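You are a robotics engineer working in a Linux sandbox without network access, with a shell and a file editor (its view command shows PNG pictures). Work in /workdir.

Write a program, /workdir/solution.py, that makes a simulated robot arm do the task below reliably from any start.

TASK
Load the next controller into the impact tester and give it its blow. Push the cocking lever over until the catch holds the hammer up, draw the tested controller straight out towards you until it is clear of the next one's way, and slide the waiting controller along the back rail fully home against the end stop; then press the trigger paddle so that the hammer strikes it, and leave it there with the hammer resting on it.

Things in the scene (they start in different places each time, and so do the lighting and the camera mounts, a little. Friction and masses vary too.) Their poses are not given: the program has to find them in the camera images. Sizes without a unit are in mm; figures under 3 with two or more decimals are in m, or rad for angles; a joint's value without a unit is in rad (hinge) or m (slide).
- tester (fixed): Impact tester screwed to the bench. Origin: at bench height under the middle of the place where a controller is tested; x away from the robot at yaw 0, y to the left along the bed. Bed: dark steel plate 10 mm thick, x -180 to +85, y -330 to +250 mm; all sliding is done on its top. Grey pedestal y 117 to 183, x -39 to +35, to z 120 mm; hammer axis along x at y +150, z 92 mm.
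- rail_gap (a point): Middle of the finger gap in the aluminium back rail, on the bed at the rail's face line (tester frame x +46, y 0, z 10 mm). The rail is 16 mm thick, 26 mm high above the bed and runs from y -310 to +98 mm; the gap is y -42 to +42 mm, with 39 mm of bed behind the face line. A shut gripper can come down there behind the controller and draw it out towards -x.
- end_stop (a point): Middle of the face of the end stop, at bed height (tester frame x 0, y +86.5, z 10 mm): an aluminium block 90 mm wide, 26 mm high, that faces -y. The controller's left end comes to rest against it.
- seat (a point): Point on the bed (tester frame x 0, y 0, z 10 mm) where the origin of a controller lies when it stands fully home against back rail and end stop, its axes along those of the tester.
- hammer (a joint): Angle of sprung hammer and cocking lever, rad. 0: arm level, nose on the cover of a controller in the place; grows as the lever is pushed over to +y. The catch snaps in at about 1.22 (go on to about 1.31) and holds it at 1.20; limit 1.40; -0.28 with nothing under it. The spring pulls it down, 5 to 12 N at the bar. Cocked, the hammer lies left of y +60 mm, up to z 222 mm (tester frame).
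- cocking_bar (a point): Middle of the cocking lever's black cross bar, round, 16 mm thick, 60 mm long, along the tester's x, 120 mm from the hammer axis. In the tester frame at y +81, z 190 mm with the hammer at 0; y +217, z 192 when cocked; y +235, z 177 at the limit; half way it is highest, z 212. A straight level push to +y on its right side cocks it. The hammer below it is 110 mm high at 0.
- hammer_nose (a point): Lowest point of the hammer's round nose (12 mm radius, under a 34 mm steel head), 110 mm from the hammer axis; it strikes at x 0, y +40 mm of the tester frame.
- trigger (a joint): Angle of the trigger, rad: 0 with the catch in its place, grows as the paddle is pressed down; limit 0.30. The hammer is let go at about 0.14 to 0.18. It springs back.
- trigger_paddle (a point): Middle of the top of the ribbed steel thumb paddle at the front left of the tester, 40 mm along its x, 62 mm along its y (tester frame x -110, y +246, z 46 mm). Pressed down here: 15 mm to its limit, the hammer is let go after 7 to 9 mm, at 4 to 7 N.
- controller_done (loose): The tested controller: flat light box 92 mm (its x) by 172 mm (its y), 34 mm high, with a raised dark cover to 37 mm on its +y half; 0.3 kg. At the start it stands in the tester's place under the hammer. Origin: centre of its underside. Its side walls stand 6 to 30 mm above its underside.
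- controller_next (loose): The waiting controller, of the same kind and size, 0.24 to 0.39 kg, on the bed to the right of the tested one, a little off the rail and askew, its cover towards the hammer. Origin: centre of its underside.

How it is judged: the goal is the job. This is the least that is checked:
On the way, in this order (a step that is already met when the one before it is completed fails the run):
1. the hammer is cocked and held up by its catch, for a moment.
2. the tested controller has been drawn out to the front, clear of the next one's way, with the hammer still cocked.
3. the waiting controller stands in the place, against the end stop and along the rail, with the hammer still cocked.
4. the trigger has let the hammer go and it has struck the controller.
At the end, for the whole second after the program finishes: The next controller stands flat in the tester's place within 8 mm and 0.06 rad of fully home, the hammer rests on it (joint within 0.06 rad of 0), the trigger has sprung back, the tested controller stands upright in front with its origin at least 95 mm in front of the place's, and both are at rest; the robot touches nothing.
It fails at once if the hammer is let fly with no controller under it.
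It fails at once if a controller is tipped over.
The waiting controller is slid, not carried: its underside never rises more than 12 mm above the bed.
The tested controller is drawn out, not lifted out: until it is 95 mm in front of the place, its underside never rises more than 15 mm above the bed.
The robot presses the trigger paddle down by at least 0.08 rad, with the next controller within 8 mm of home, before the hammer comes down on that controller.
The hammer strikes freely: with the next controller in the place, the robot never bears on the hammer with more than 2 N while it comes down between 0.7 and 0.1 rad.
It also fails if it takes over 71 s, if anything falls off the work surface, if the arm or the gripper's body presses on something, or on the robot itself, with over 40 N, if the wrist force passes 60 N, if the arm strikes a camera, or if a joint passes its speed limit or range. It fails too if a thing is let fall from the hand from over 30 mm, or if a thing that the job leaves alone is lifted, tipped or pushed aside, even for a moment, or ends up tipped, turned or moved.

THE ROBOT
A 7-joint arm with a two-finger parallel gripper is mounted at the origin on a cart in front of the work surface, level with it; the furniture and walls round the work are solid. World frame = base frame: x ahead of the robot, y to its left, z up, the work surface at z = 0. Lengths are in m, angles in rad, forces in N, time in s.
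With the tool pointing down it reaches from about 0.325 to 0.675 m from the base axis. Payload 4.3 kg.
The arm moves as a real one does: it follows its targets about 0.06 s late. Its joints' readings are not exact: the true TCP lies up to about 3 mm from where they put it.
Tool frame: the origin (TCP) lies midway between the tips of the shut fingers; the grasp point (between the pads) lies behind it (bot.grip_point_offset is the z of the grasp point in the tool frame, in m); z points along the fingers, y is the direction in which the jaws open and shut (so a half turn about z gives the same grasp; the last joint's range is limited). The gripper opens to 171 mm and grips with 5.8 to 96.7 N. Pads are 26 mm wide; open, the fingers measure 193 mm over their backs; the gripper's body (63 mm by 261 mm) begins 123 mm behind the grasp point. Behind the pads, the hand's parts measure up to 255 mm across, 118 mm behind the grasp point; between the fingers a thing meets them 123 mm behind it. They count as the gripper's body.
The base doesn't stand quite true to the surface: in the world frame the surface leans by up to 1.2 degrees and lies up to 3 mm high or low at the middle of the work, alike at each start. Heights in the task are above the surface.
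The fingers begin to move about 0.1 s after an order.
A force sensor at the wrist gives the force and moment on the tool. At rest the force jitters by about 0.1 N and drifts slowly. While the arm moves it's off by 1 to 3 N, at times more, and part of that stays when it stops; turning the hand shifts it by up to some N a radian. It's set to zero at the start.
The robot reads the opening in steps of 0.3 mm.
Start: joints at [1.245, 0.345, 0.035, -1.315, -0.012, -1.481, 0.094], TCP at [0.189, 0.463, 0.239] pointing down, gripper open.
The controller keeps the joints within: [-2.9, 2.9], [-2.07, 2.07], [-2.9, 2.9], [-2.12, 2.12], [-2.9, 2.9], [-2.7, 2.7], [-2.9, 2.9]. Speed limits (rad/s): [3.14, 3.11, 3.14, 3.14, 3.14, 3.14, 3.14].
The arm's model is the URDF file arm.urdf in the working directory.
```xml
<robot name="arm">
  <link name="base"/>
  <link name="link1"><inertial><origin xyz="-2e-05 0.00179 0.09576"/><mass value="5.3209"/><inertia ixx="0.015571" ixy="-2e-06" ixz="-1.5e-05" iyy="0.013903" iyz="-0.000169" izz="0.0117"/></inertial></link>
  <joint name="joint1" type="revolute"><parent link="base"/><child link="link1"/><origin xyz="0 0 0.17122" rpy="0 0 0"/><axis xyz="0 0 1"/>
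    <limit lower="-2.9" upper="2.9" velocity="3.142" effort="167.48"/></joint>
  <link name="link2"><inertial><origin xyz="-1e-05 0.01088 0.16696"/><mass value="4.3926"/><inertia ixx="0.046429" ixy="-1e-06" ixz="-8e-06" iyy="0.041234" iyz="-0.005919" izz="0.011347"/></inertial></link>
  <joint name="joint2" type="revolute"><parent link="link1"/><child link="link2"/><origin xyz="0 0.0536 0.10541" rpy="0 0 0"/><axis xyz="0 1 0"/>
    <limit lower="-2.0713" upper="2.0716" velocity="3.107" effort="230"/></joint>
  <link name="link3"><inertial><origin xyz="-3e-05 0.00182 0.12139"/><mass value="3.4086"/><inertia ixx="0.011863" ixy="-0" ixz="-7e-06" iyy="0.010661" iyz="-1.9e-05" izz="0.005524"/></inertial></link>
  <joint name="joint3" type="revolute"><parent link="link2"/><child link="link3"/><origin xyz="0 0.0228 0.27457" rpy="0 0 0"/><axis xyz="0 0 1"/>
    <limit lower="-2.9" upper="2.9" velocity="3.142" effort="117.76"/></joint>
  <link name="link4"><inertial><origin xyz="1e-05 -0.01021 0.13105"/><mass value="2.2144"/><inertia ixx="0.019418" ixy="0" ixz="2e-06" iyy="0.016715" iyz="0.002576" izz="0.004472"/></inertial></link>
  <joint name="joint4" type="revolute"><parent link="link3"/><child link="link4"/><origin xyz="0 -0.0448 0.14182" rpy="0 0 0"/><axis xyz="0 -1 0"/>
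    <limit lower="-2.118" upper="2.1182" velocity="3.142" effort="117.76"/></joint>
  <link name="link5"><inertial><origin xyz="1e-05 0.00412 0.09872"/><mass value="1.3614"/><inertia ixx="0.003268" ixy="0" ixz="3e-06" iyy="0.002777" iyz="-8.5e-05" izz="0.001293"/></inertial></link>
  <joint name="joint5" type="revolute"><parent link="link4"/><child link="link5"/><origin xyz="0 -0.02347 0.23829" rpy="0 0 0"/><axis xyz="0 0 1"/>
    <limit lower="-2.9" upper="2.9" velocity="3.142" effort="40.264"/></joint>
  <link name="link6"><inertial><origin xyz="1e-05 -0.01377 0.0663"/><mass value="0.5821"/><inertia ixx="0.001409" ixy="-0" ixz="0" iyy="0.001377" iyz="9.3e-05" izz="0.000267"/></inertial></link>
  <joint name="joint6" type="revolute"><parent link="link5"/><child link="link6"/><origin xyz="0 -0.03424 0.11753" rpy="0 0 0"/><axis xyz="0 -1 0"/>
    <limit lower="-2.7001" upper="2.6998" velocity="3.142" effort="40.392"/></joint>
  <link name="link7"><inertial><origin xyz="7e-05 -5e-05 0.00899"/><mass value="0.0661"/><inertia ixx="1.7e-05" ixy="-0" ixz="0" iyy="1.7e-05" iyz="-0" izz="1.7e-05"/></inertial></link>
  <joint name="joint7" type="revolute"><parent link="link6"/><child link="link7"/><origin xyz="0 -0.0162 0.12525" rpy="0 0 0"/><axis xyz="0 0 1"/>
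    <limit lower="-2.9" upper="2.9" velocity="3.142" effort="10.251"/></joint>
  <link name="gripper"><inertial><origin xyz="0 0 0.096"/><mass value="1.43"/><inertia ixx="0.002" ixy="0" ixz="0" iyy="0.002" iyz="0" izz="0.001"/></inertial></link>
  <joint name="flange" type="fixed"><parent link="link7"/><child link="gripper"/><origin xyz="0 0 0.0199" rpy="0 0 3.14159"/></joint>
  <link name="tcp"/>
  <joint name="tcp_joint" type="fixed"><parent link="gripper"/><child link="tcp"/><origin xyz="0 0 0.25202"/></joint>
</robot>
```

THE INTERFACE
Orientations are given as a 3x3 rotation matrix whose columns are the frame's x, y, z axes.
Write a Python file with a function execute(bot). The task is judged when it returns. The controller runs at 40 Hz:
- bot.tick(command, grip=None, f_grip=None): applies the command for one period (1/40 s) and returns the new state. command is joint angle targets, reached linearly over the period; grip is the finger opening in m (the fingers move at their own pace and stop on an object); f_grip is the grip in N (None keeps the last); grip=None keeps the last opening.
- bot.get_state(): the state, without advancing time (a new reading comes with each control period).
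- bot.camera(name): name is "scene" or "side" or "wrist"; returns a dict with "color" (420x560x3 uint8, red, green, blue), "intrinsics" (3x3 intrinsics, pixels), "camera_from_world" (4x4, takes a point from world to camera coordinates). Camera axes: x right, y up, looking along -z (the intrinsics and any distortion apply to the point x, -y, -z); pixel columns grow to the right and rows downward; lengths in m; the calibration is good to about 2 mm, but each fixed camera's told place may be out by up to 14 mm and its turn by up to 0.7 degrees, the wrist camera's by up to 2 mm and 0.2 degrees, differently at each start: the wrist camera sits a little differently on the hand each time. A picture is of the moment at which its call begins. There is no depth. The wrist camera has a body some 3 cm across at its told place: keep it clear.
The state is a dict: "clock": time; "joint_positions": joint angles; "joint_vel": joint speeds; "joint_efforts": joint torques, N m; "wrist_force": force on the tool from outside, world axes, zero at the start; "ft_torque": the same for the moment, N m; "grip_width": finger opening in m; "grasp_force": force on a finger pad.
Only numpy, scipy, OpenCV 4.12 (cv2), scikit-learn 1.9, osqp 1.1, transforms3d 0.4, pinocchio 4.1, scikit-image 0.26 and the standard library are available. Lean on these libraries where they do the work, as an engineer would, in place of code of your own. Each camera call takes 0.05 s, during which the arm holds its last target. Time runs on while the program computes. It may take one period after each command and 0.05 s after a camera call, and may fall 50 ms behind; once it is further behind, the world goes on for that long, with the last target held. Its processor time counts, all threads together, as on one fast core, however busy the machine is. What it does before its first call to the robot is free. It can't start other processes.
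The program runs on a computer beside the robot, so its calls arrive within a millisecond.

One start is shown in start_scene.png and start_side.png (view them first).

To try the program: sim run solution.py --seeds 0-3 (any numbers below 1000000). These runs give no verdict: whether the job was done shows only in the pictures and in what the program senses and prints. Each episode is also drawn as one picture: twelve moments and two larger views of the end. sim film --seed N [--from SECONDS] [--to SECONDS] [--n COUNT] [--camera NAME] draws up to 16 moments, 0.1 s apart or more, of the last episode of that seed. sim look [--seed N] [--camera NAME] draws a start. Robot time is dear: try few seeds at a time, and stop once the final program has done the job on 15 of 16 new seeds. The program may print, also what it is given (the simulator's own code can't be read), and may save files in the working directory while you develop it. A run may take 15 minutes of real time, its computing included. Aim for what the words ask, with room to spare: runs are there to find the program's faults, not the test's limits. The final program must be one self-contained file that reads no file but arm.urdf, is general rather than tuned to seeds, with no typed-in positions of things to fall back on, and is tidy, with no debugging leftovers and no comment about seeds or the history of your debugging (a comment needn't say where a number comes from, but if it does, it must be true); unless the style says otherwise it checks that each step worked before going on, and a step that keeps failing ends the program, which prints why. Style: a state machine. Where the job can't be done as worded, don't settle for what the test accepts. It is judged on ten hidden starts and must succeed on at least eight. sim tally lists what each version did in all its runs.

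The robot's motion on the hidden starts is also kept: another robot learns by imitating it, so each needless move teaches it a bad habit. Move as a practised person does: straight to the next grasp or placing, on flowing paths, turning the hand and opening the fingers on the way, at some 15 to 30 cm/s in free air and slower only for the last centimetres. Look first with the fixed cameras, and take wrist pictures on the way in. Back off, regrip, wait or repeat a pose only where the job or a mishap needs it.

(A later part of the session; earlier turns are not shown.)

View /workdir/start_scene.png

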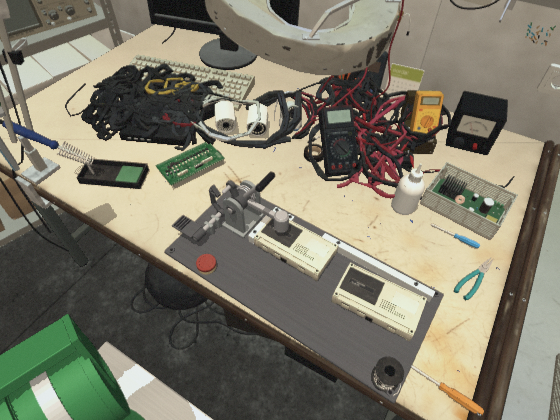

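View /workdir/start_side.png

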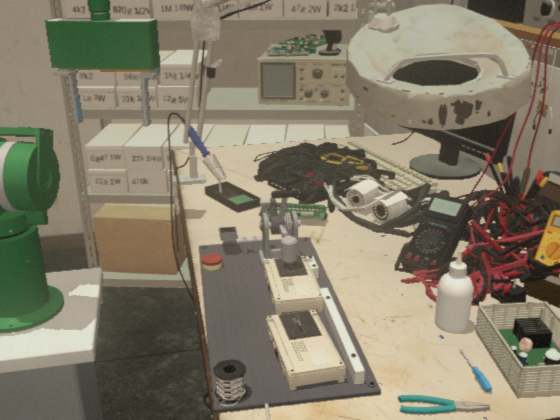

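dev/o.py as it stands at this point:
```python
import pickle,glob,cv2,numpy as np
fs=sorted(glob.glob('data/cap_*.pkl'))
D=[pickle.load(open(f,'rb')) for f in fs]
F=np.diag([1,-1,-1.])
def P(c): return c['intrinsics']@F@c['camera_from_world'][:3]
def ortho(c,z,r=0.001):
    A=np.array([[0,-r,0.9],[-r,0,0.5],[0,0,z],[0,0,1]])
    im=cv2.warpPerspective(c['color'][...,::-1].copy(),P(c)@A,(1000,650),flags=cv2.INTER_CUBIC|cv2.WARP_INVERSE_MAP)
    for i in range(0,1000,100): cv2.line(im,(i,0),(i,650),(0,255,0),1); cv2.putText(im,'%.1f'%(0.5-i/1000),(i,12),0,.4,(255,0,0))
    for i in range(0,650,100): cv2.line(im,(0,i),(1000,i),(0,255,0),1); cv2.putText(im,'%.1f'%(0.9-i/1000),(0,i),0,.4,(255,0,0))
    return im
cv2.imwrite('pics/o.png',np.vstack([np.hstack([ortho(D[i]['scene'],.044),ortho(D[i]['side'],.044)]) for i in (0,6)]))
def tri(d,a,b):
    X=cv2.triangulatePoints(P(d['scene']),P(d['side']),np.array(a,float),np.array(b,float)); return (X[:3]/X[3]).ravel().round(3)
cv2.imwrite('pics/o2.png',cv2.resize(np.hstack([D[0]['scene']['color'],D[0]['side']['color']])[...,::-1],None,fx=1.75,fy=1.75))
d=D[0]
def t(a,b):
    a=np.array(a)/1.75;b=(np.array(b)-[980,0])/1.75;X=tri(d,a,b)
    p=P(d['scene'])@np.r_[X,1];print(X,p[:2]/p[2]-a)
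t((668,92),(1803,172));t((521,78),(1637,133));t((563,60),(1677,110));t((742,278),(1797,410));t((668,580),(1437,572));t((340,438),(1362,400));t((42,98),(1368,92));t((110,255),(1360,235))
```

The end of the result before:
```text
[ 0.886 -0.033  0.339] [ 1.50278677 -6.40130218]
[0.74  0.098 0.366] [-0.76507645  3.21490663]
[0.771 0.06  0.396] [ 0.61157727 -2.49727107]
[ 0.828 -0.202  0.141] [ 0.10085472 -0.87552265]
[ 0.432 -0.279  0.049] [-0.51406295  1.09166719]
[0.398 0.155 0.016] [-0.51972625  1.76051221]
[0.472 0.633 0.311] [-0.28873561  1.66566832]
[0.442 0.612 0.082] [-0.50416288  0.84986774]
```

```bash
cd /workdir; cat > dev/l.py <<'E'
exec(open('dev/o.py').read().split('cv2.imwrite')[0])
out=[]
for d in D[:4]:
  row=[]
  for n in('scene','side'):
    im=cv2.resize(d[n]['color'][:200,180:,::-1],None,fx=2,fy=2)
    for z,c in((.34,(0,0,255)),(.40,(255,0,0))):
      a=np.linspace(0,6.3,60);X=np.c_[.885+.16*np.cos(a),.125+.16*np.sin(a),z+0*a,1+0*a]@P(d[n]).T
      cv2.polylines(im,[((X[:,:2]/X[:,2:]-[180,0])*2).astype(np.int32)],0,c)
    row.append(im)
  out.append(np.hstack(row))
cv2.imwrite('pics/l.png',np.vstack(out))
E
python dev/l.py
```

View /workdir/pics/l.png

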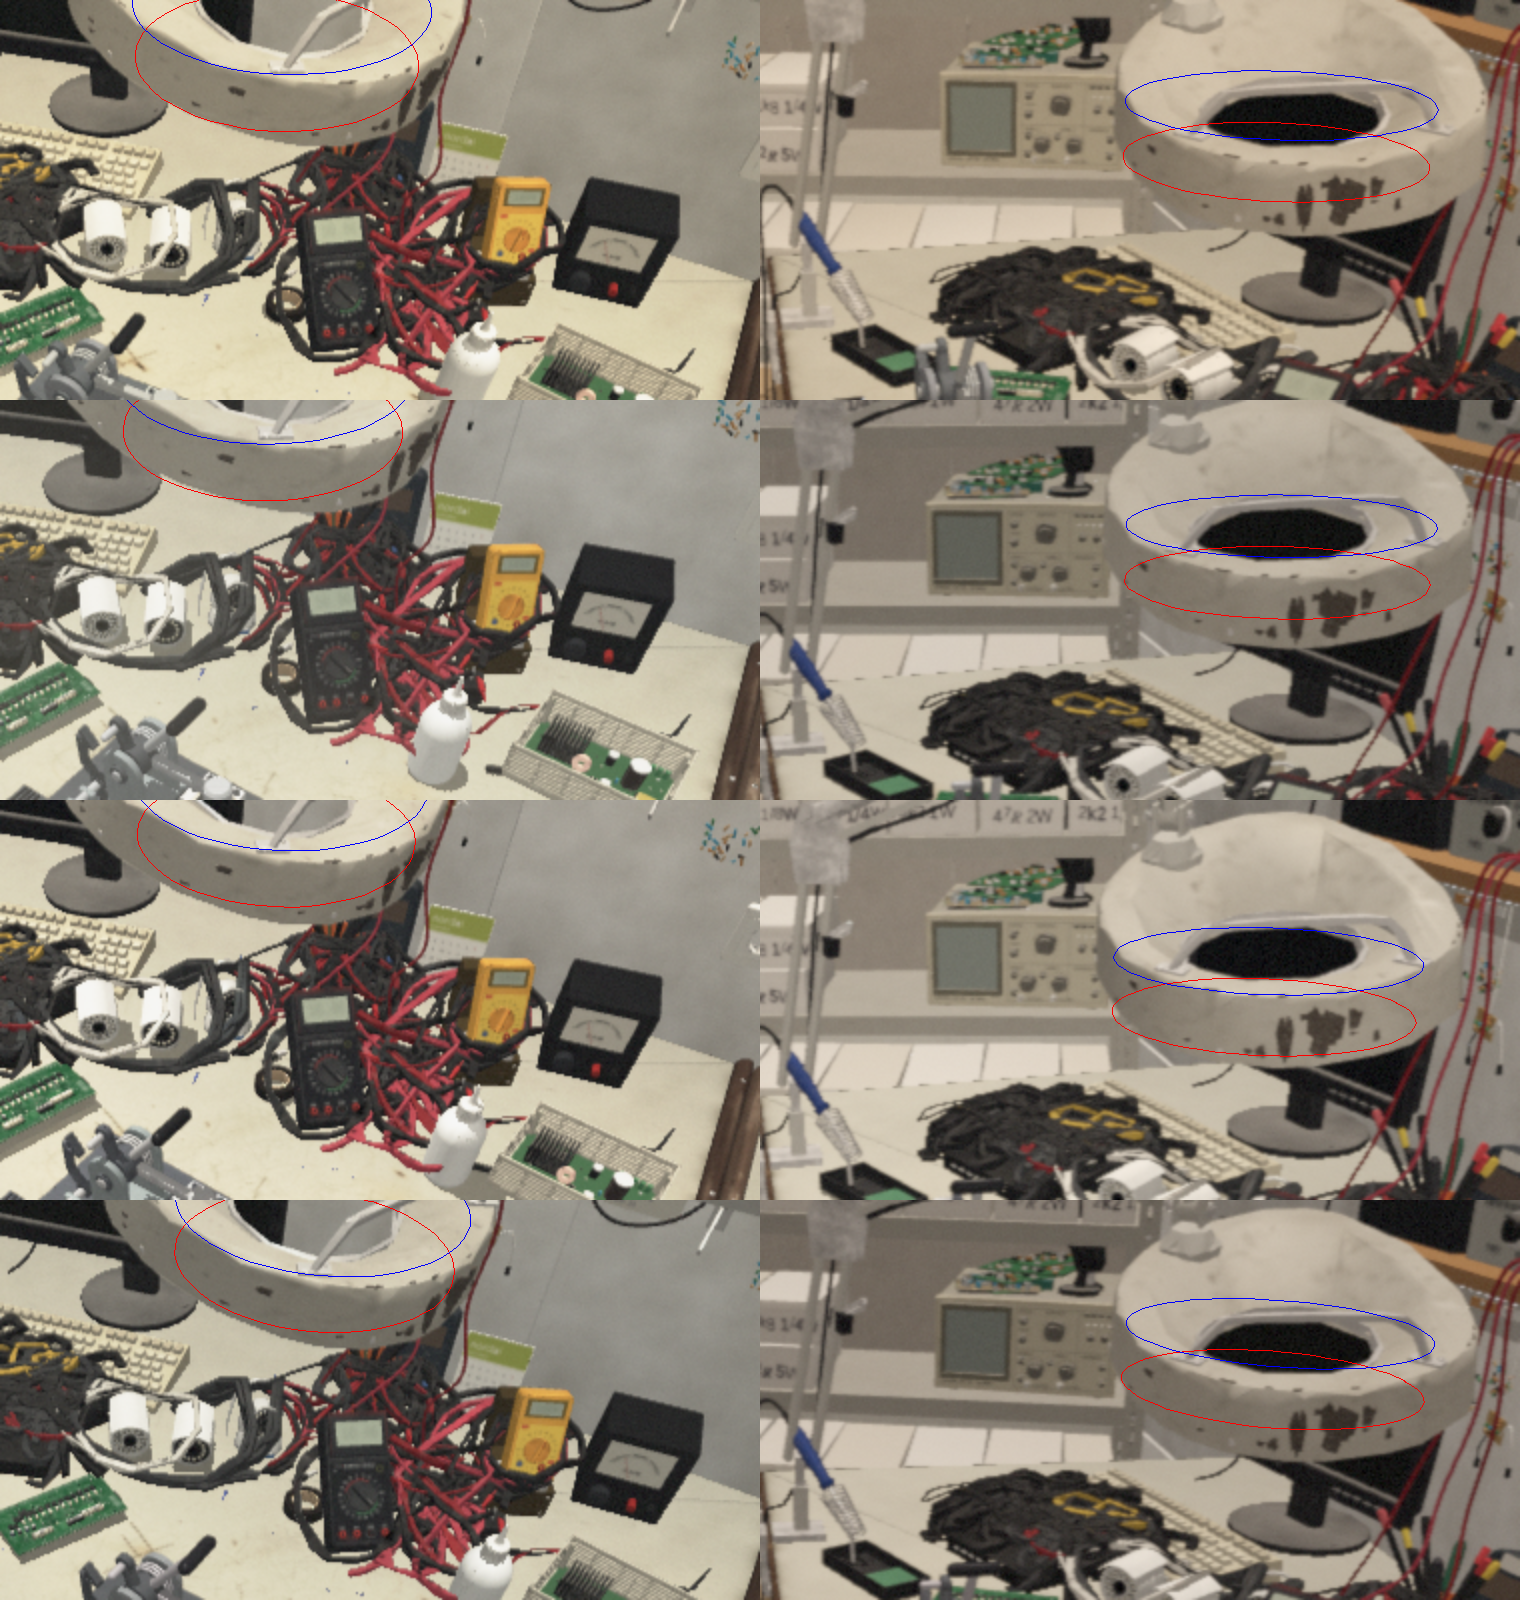

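```bash
cd /workdir; cat > dev/survey.py <<'E'
import numpy as np, pickle, pinocchio as pin
from scipy.spatial.transform import Rotation as Ro
m=pin.buildModelFromUrdf('arm.urdf');dd=m.createData();f=m.getFrameId('tcp')
def fk(q):
    pin.framesForwardKinematics(m,dd,q);return dd.oMf[f].translation.copy(),dd.oMf[f].rotation.copy()
def ik(p,R,q):
    for i in range(4):
        a,b=fk(q);J=pin.computeFrameJacobian(m,dd,q,f,pin.LOCAL_WORLD_ALIGNED)
        q=q+np.linalg.pinv(J)@np.r_[p-a,pin.log3(R@b.T)]
    return q
def execute(bot):
    np.set_printoptions(precision=4,suppress=True)
    out={n:bot.camera(n) for n in('scene','side')};out['w']=[]
    q=bot.get_state()['joint_positions'].copy();p,R=fk(q);print(R)
    c=bot.camera('wrist');T=np.eye(4);T[:3,:3]=R;T[:3,3]=p;print(np.linalg.inv(T)@np.linalg.inv(c['camera_from_world']))
    R0=Ro.from_euler('z',np.arctan2(R[1,0],R[0,0])).as_matrix().T@R
    s=np.sign(R[1,0]);Rt=Ro.from_euler('z',s*np.pi/2).as_matrix()@R0
    for pt,g in(((.40,.27,.26),.17),((.50,.14,.25),.022),((.52,-.03,.23),.022),((.53,-.15,.12),.06),((.53,-.29,.10),.06),((.53,-.06,.08),.125)):
        p,R=fk(q);pt=np.array(pt);w=pin.log3(Rt@R.T);n=int(40*(.4+np.linalg.norm(pt-p)/.25))
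        for i in range(1,n+1):
            u=i/n;u=u*u*(3-2*u);q=ik(p+(pt-p)*u,pin.exp3(w*u)@R,q);st=bot.tick(q,g)
            if i==n//2:
                c=bot.camera('wrist');c['st']=st;c['st2']=bot.get_state();c['mv']=1;out['w'].append(c)
        for i in range(8): st=bot.tick(q)
        c=bot.camera('wrist');c['st']=st;c['mv']=0;out['w'].append(c);print(q,st['wrist_force'],st['grip_width'],fk(st['joint_positions'])[0]-pt)
    out['end']={n:bot.camera(n) for n in('scene','side')}
    pickle.dump(out,open('data/survey.pkl','wb'))
E
sim run dev/survey.py --seeds 0; python - <<'E'
import pickle,cv2,numpy as np
d=pickle.load(open('/workdir/data/survey.pkl','rb'))
t=[c['color'][...,::-1] for c in d['w']]
cv2.imwrite('/workdir/pics/w.png',np.vstack([np.hstack(t[i:i+3]) for i in range(0,12,3)]))
cv2.imwrite('/workdir/pics/w2.png',cv2.resize(np.vstack([np.hstack([t[3],t[5]]),np.hstack([t[9],t[11]])]),None,fx=1.8,fy=1.8,interpolation=cv2.INTER_CUBIC))
E
```

View /workdir/pics/w.png

View /workdir/pics/w2.png

```text
seed 0: ran (10.3 s)
  peaks (forces smoothed over 0.04 s; joint_speed as a share of its limit): {'wrist_N': 3.62, 'joint_speed': 0.31}
  printed:
    [[ 0.3772  0.9261 -0.0005]
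     [ 0.9261 -0.3772 -0.0011]
     [-0.0012 -0.0001 -1.    ]]
    [[-0.0014  0.9769  0.2138  0.0751]
     [ 1.      0.0014 -0.0002  0.0012]
     [-0.0005  0.2138 -0.9769 -0.2323]
     [ 0.      0.      0.      1.    ]]
    [ 0.7324  0.3219 -0.0712 -1.2947  0.0216 -1.5265 -0.9069] [-2.5083  0.3562 -0.506 ] 0.170016 [-0.0004  0.0003  0.0002]
    [ 0.4268  0.4261 -0.1142 -1.1806  0.046  -1.5378 -1.2497] [-2.8001  0.1258 -0.2808] 0.02244 [ 0.0003 -0.0008 -0.0005]
    [ 0.1327  0.4482 -0.1733 -1.2127  0.0739 -1.4868 -1.6007] [-2.9137  0.2008 -0.0412] 0.021912 [-0.0008 -0.0006  0.0002]
    [-0.0825  0.5859 -0.1904 -1.3202  0.1094 -1.2456 -1.8475] [-2.5467  0.3308  0.105 ] 0.059928 [-0.0007 -0.0017 -0.0007]
    [-0.3488  0.7196 -0.1551 -1.1424  0.1051 -1.2866 -2.0661] [-2.9256  0.4297 -0.3006] 0.059928 [-0.0004 -0.0003 -0.0009]
    [ 0.0942  0.5873 -0.1977 -1.4417  0.1196 -1.1245 -1.6937] [-2.9511  0.1764 -0.2538] 0.12487200000000001 [ 0.      0.0003 -0.    ]
seed 0 drawn, picture: /workdir/pics/film_13_0.png
1 run
```

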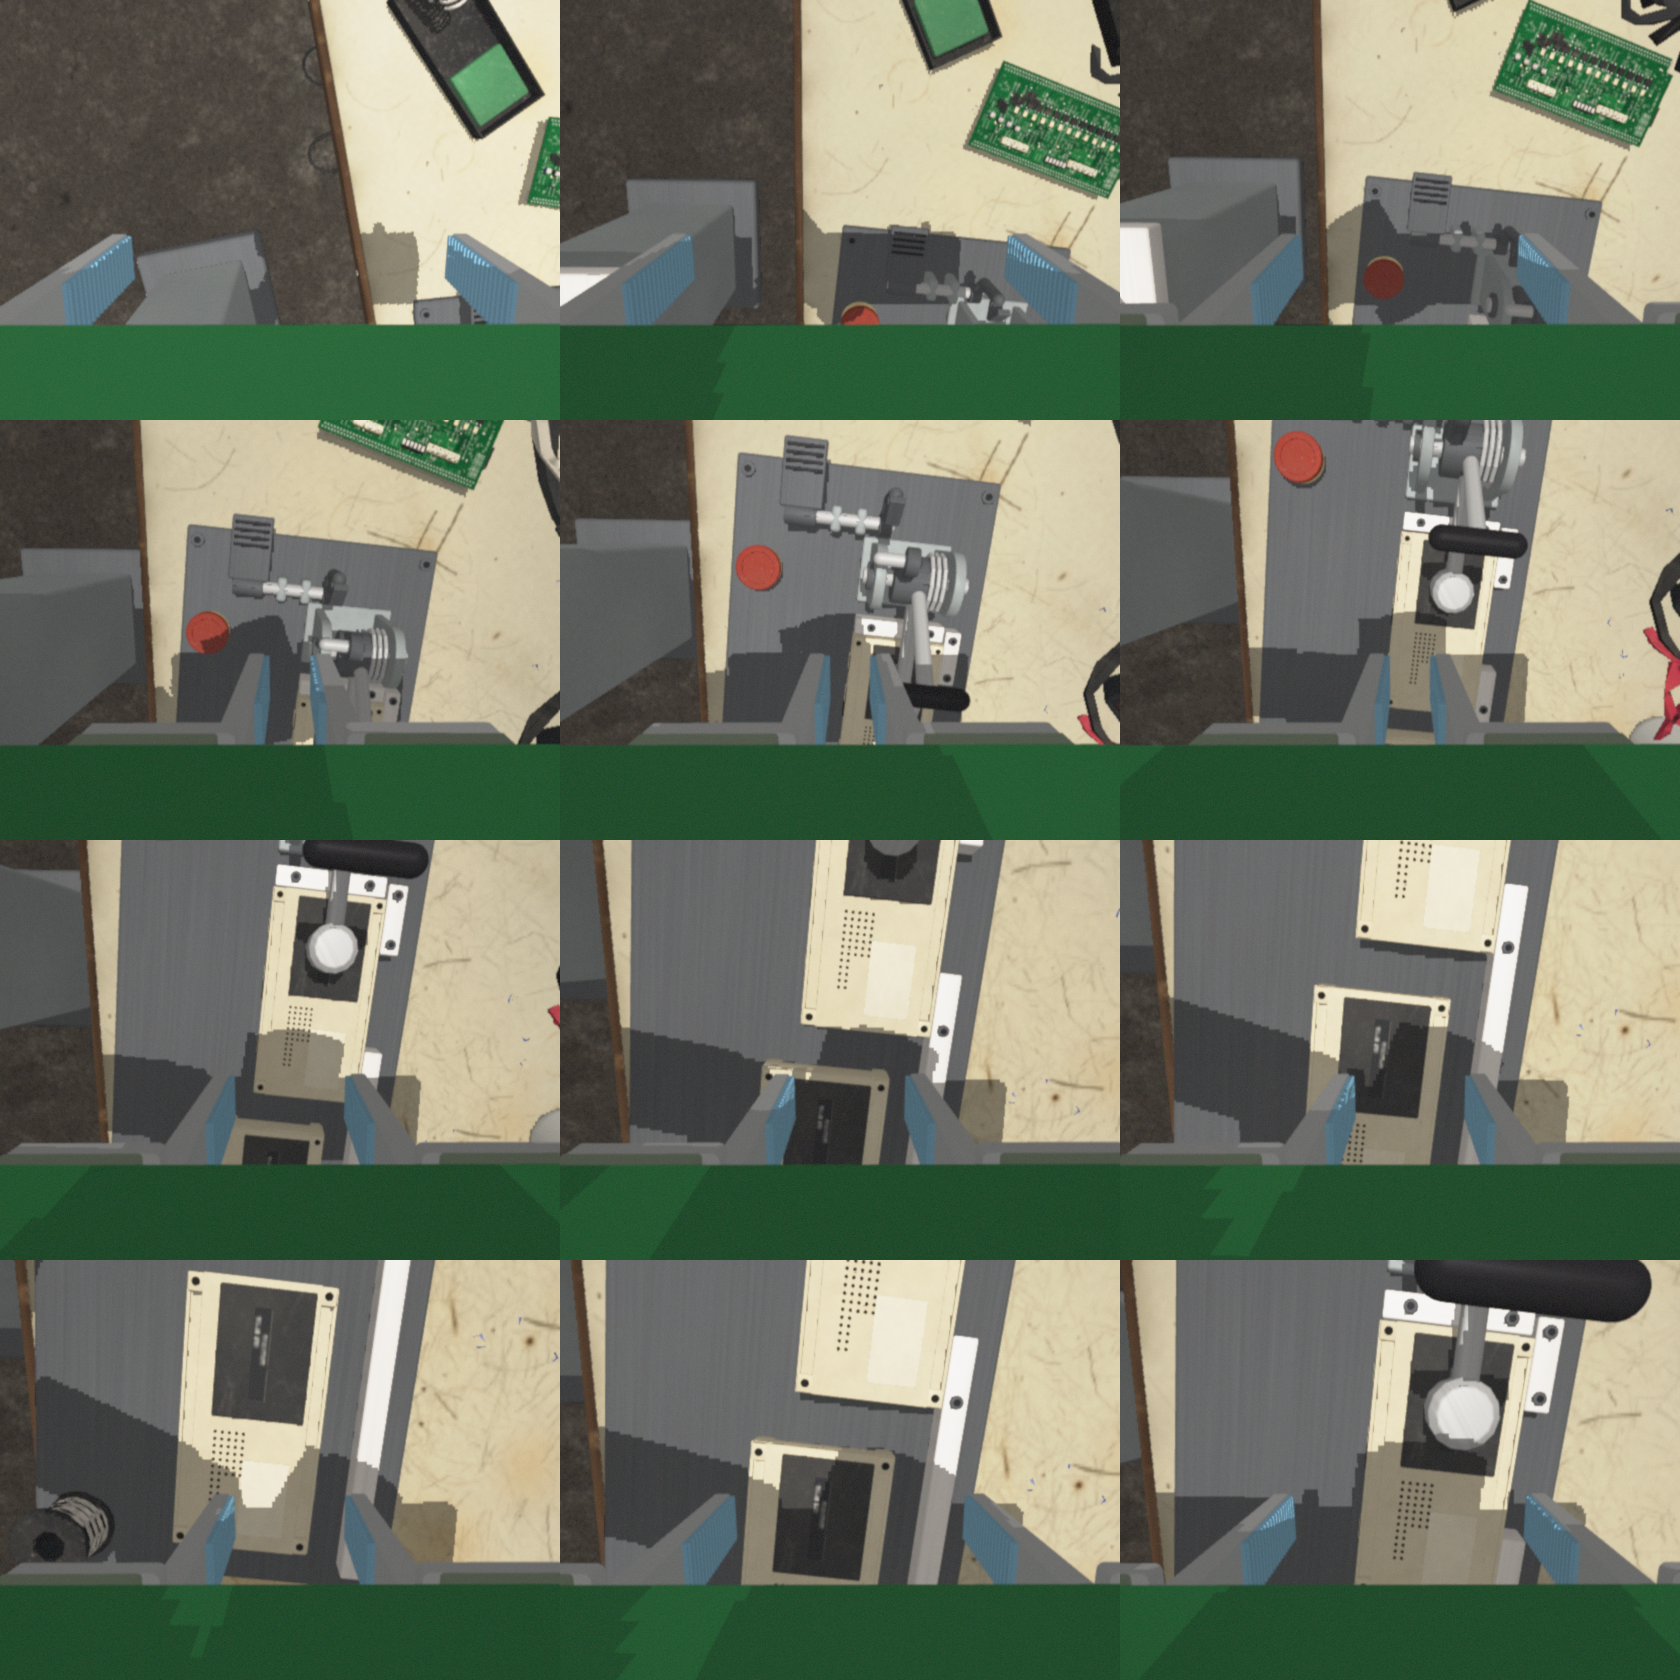

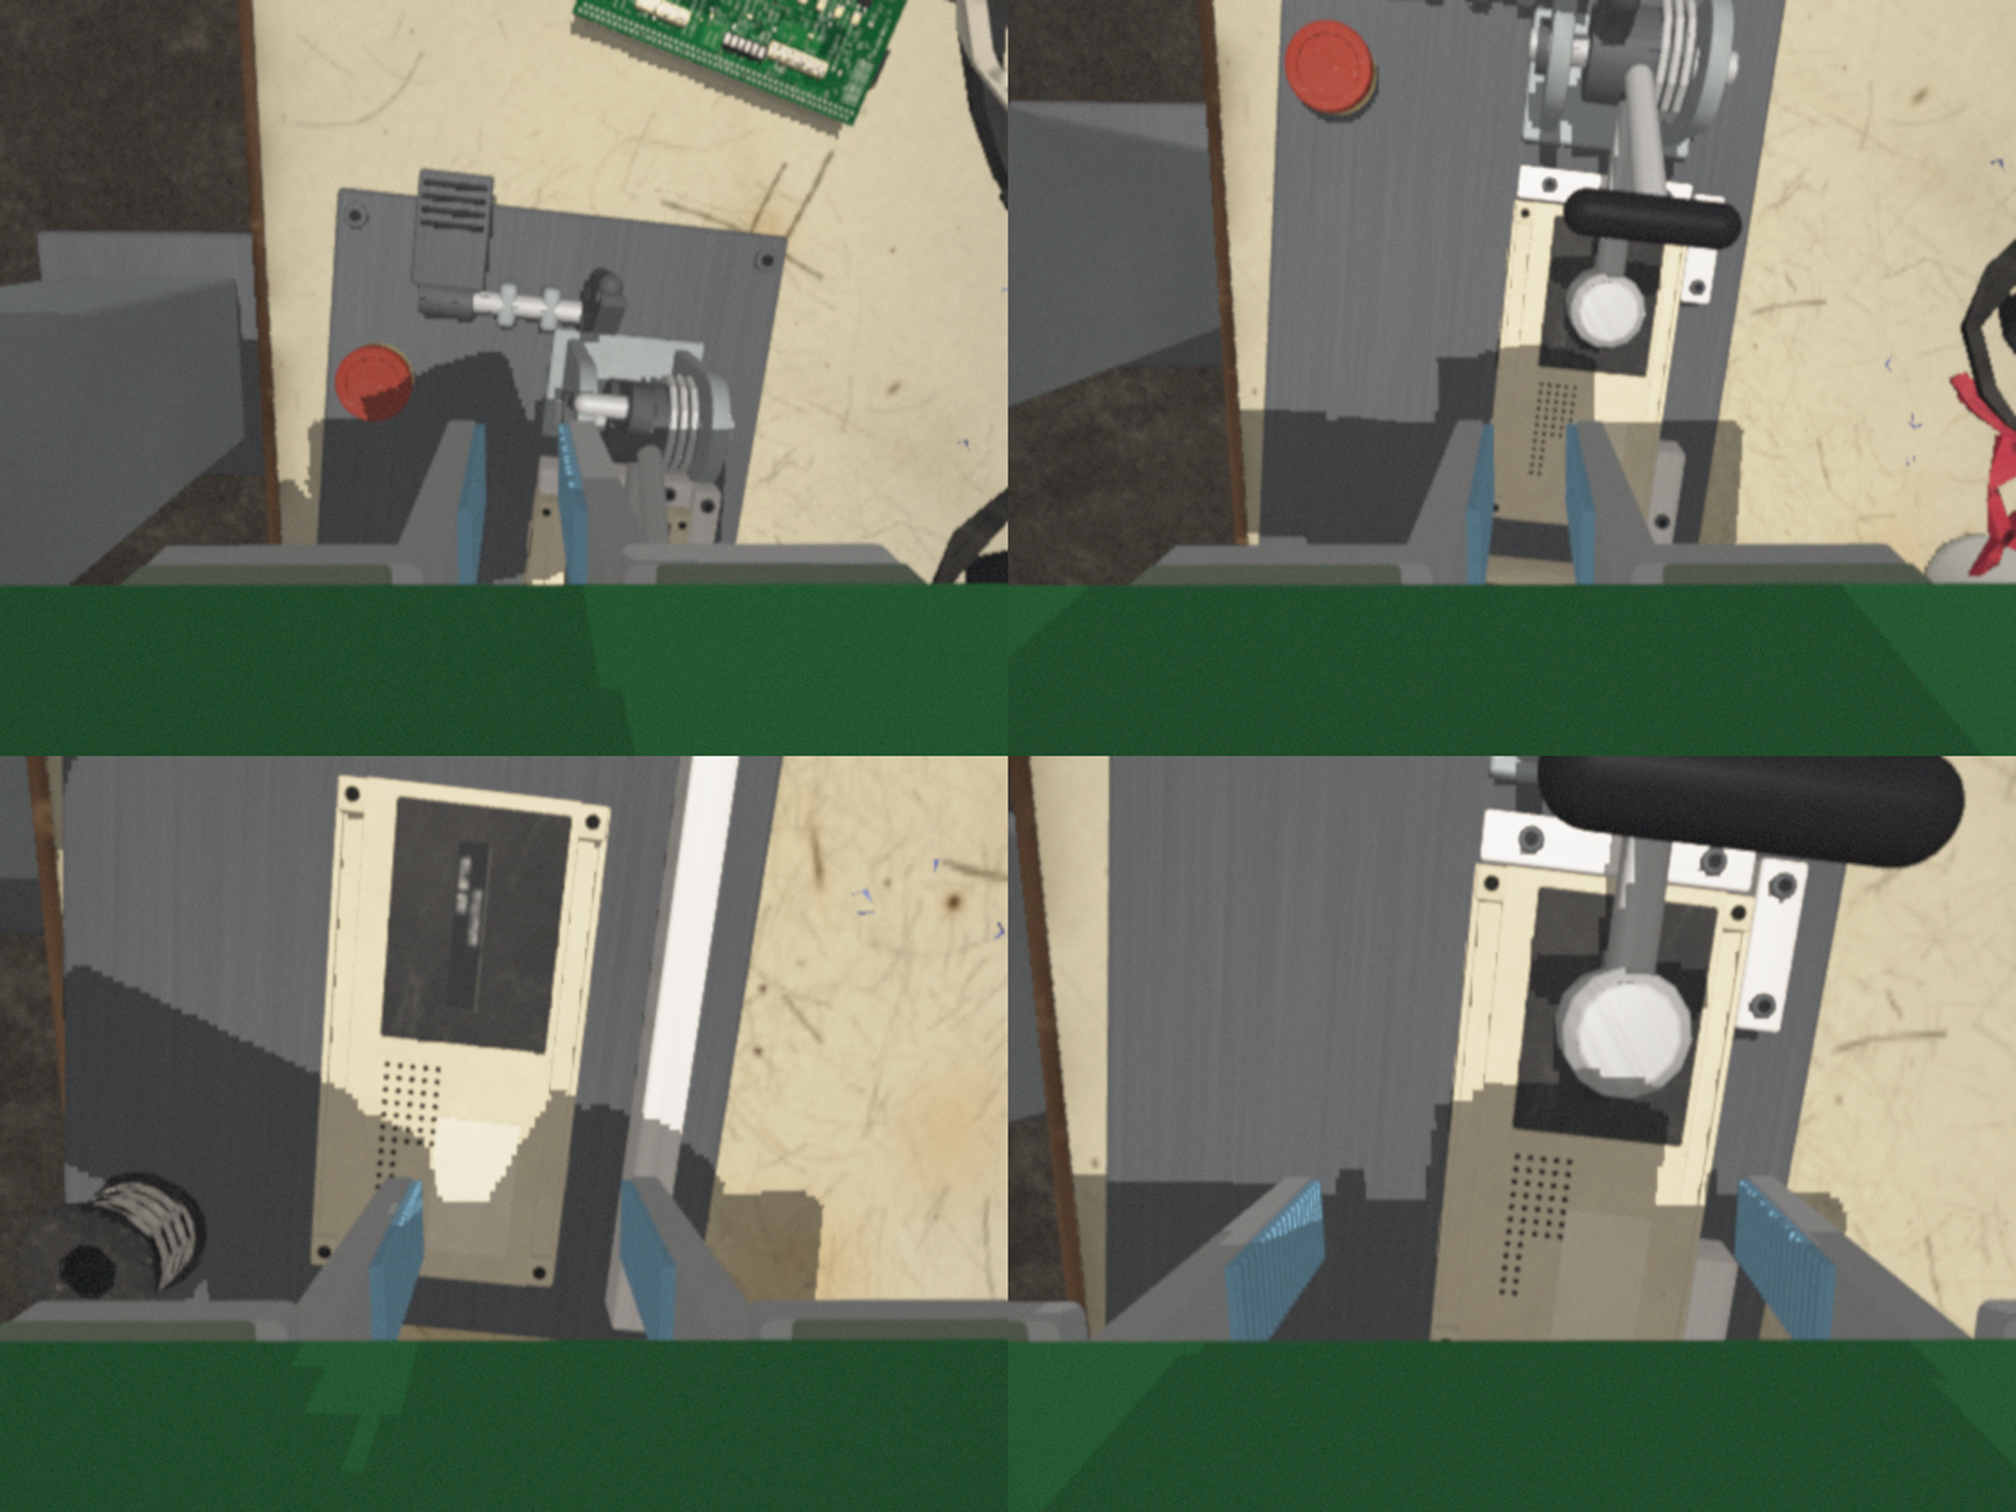

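```bash
cd /workdir; cat > dev/c.py <<'E'
exec(open('dev/o.py').read().split('cv2.imwrite')[0])
d=pickle.load(open('data/survey.pkl','rb'))
def back(c,uv,z):
    H=P(c)@np.array([[1,0,0],[0,1,0],[0,0,z],[0,0,1]]);X=np.linalg.solve(H,np.r_[uv,1]);return X[:2]/X[2]
c=d['w'][9]
f=lambda u,v:((u+.5)/1.8-.5,(v-756+.5)/1.8-.5)
box=np.array([back(c,f(*p),.044) for p in((339,775),(611,807),(552,1286),(311,1263))])
cov=np.array([back(c,f(*p),.047) for p in((398,797),(572,817),(545,1053),(381,1035))])
o=box.mean(0);ex=box[1]+box[2]-box[0]-box[3];ex/=np.linalg.norm(ex);R=np.array([ex,[-ex[1],ex[0]]])
print((box-o)@R.T*1000,(cov-o)@R.T*1000,o,ex)
ims=[]
for cc,z in((c,.044),(d['w'][8],.044),(d['scene'],.044),(d['side'],.044)):
    r=.00025;A=np.zeros((4,3));A[:2,0]=R[0]*r;A[:2,1]=-R[1]*r;A[:2,2]=o-R[0]*r*250+R[1]*r*450;A[2,2]=z;A[3,2]=1
    ims.append(cv2.warpPerspective(cc['color'][...,::-1].copy(),P(cc)@A,(500,900),flags=cv2.INTER_CUBIC|cv2.WARP_INVERSE_MAP))
cv2.imwrite('pics/c.png',np.hstack(ims))
import pinocchio as pin
m=pin.buildModelFromUrdf('arm.urdf');dd=m.createData();fi=m.getFrameId('tcp')
for c in d['w']:
    pin.framesForwardKinematics(m,dd,c['st']['joint_positions']);print(c['mv'],(np.linalg.inv(dd.oMf[fi].homogeneous)@np.linalg.inv(c['camera_from_world']))[:3,3].round(4))
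E
python dev/c.py
```

View /workdir/pics/c.png

View /workdir/pics/film_13_0.png

```text
[[-45.76362521  87.28529739]
 [ 46.24144074  86.91337294]
 [ 46.03081681 -86.91337294]
 [-46.50863233 -87.28529739]] [[-25.09878281  81.95944831]
 [ 33.38224165  81.84603088]
 [ 33.22440383   2.17175456]
 [-25.35197196   2.39183099]] [ 0.50616756 -0.24566382] [ 0.99405094 -0.10891613]
1 [ 0.0751  0.0012 -0.2323]
0 [ 0.0751  0.0012 -0.2323]
1 [ 0.0751  0.0012 -0.2323]
0 [ 0.0751  0.0012 -0.2323]
1 [ 0.0751  0.0012 -0.2323]
0 [ 0.0751  0.0012 -0.2323]
1 [ 0.0751  0.0012 -0.2323]
0 [ 0.0751  0.0012 -0.2323]
1 [ 0.0751  0.0012 -0.2323]
0 [ 0.0752  0.0012 -0.2323]
1 [ 0.0751  0.0012 -0.2323]
0 [ 0.0751  0.0012 -0.2323]
```

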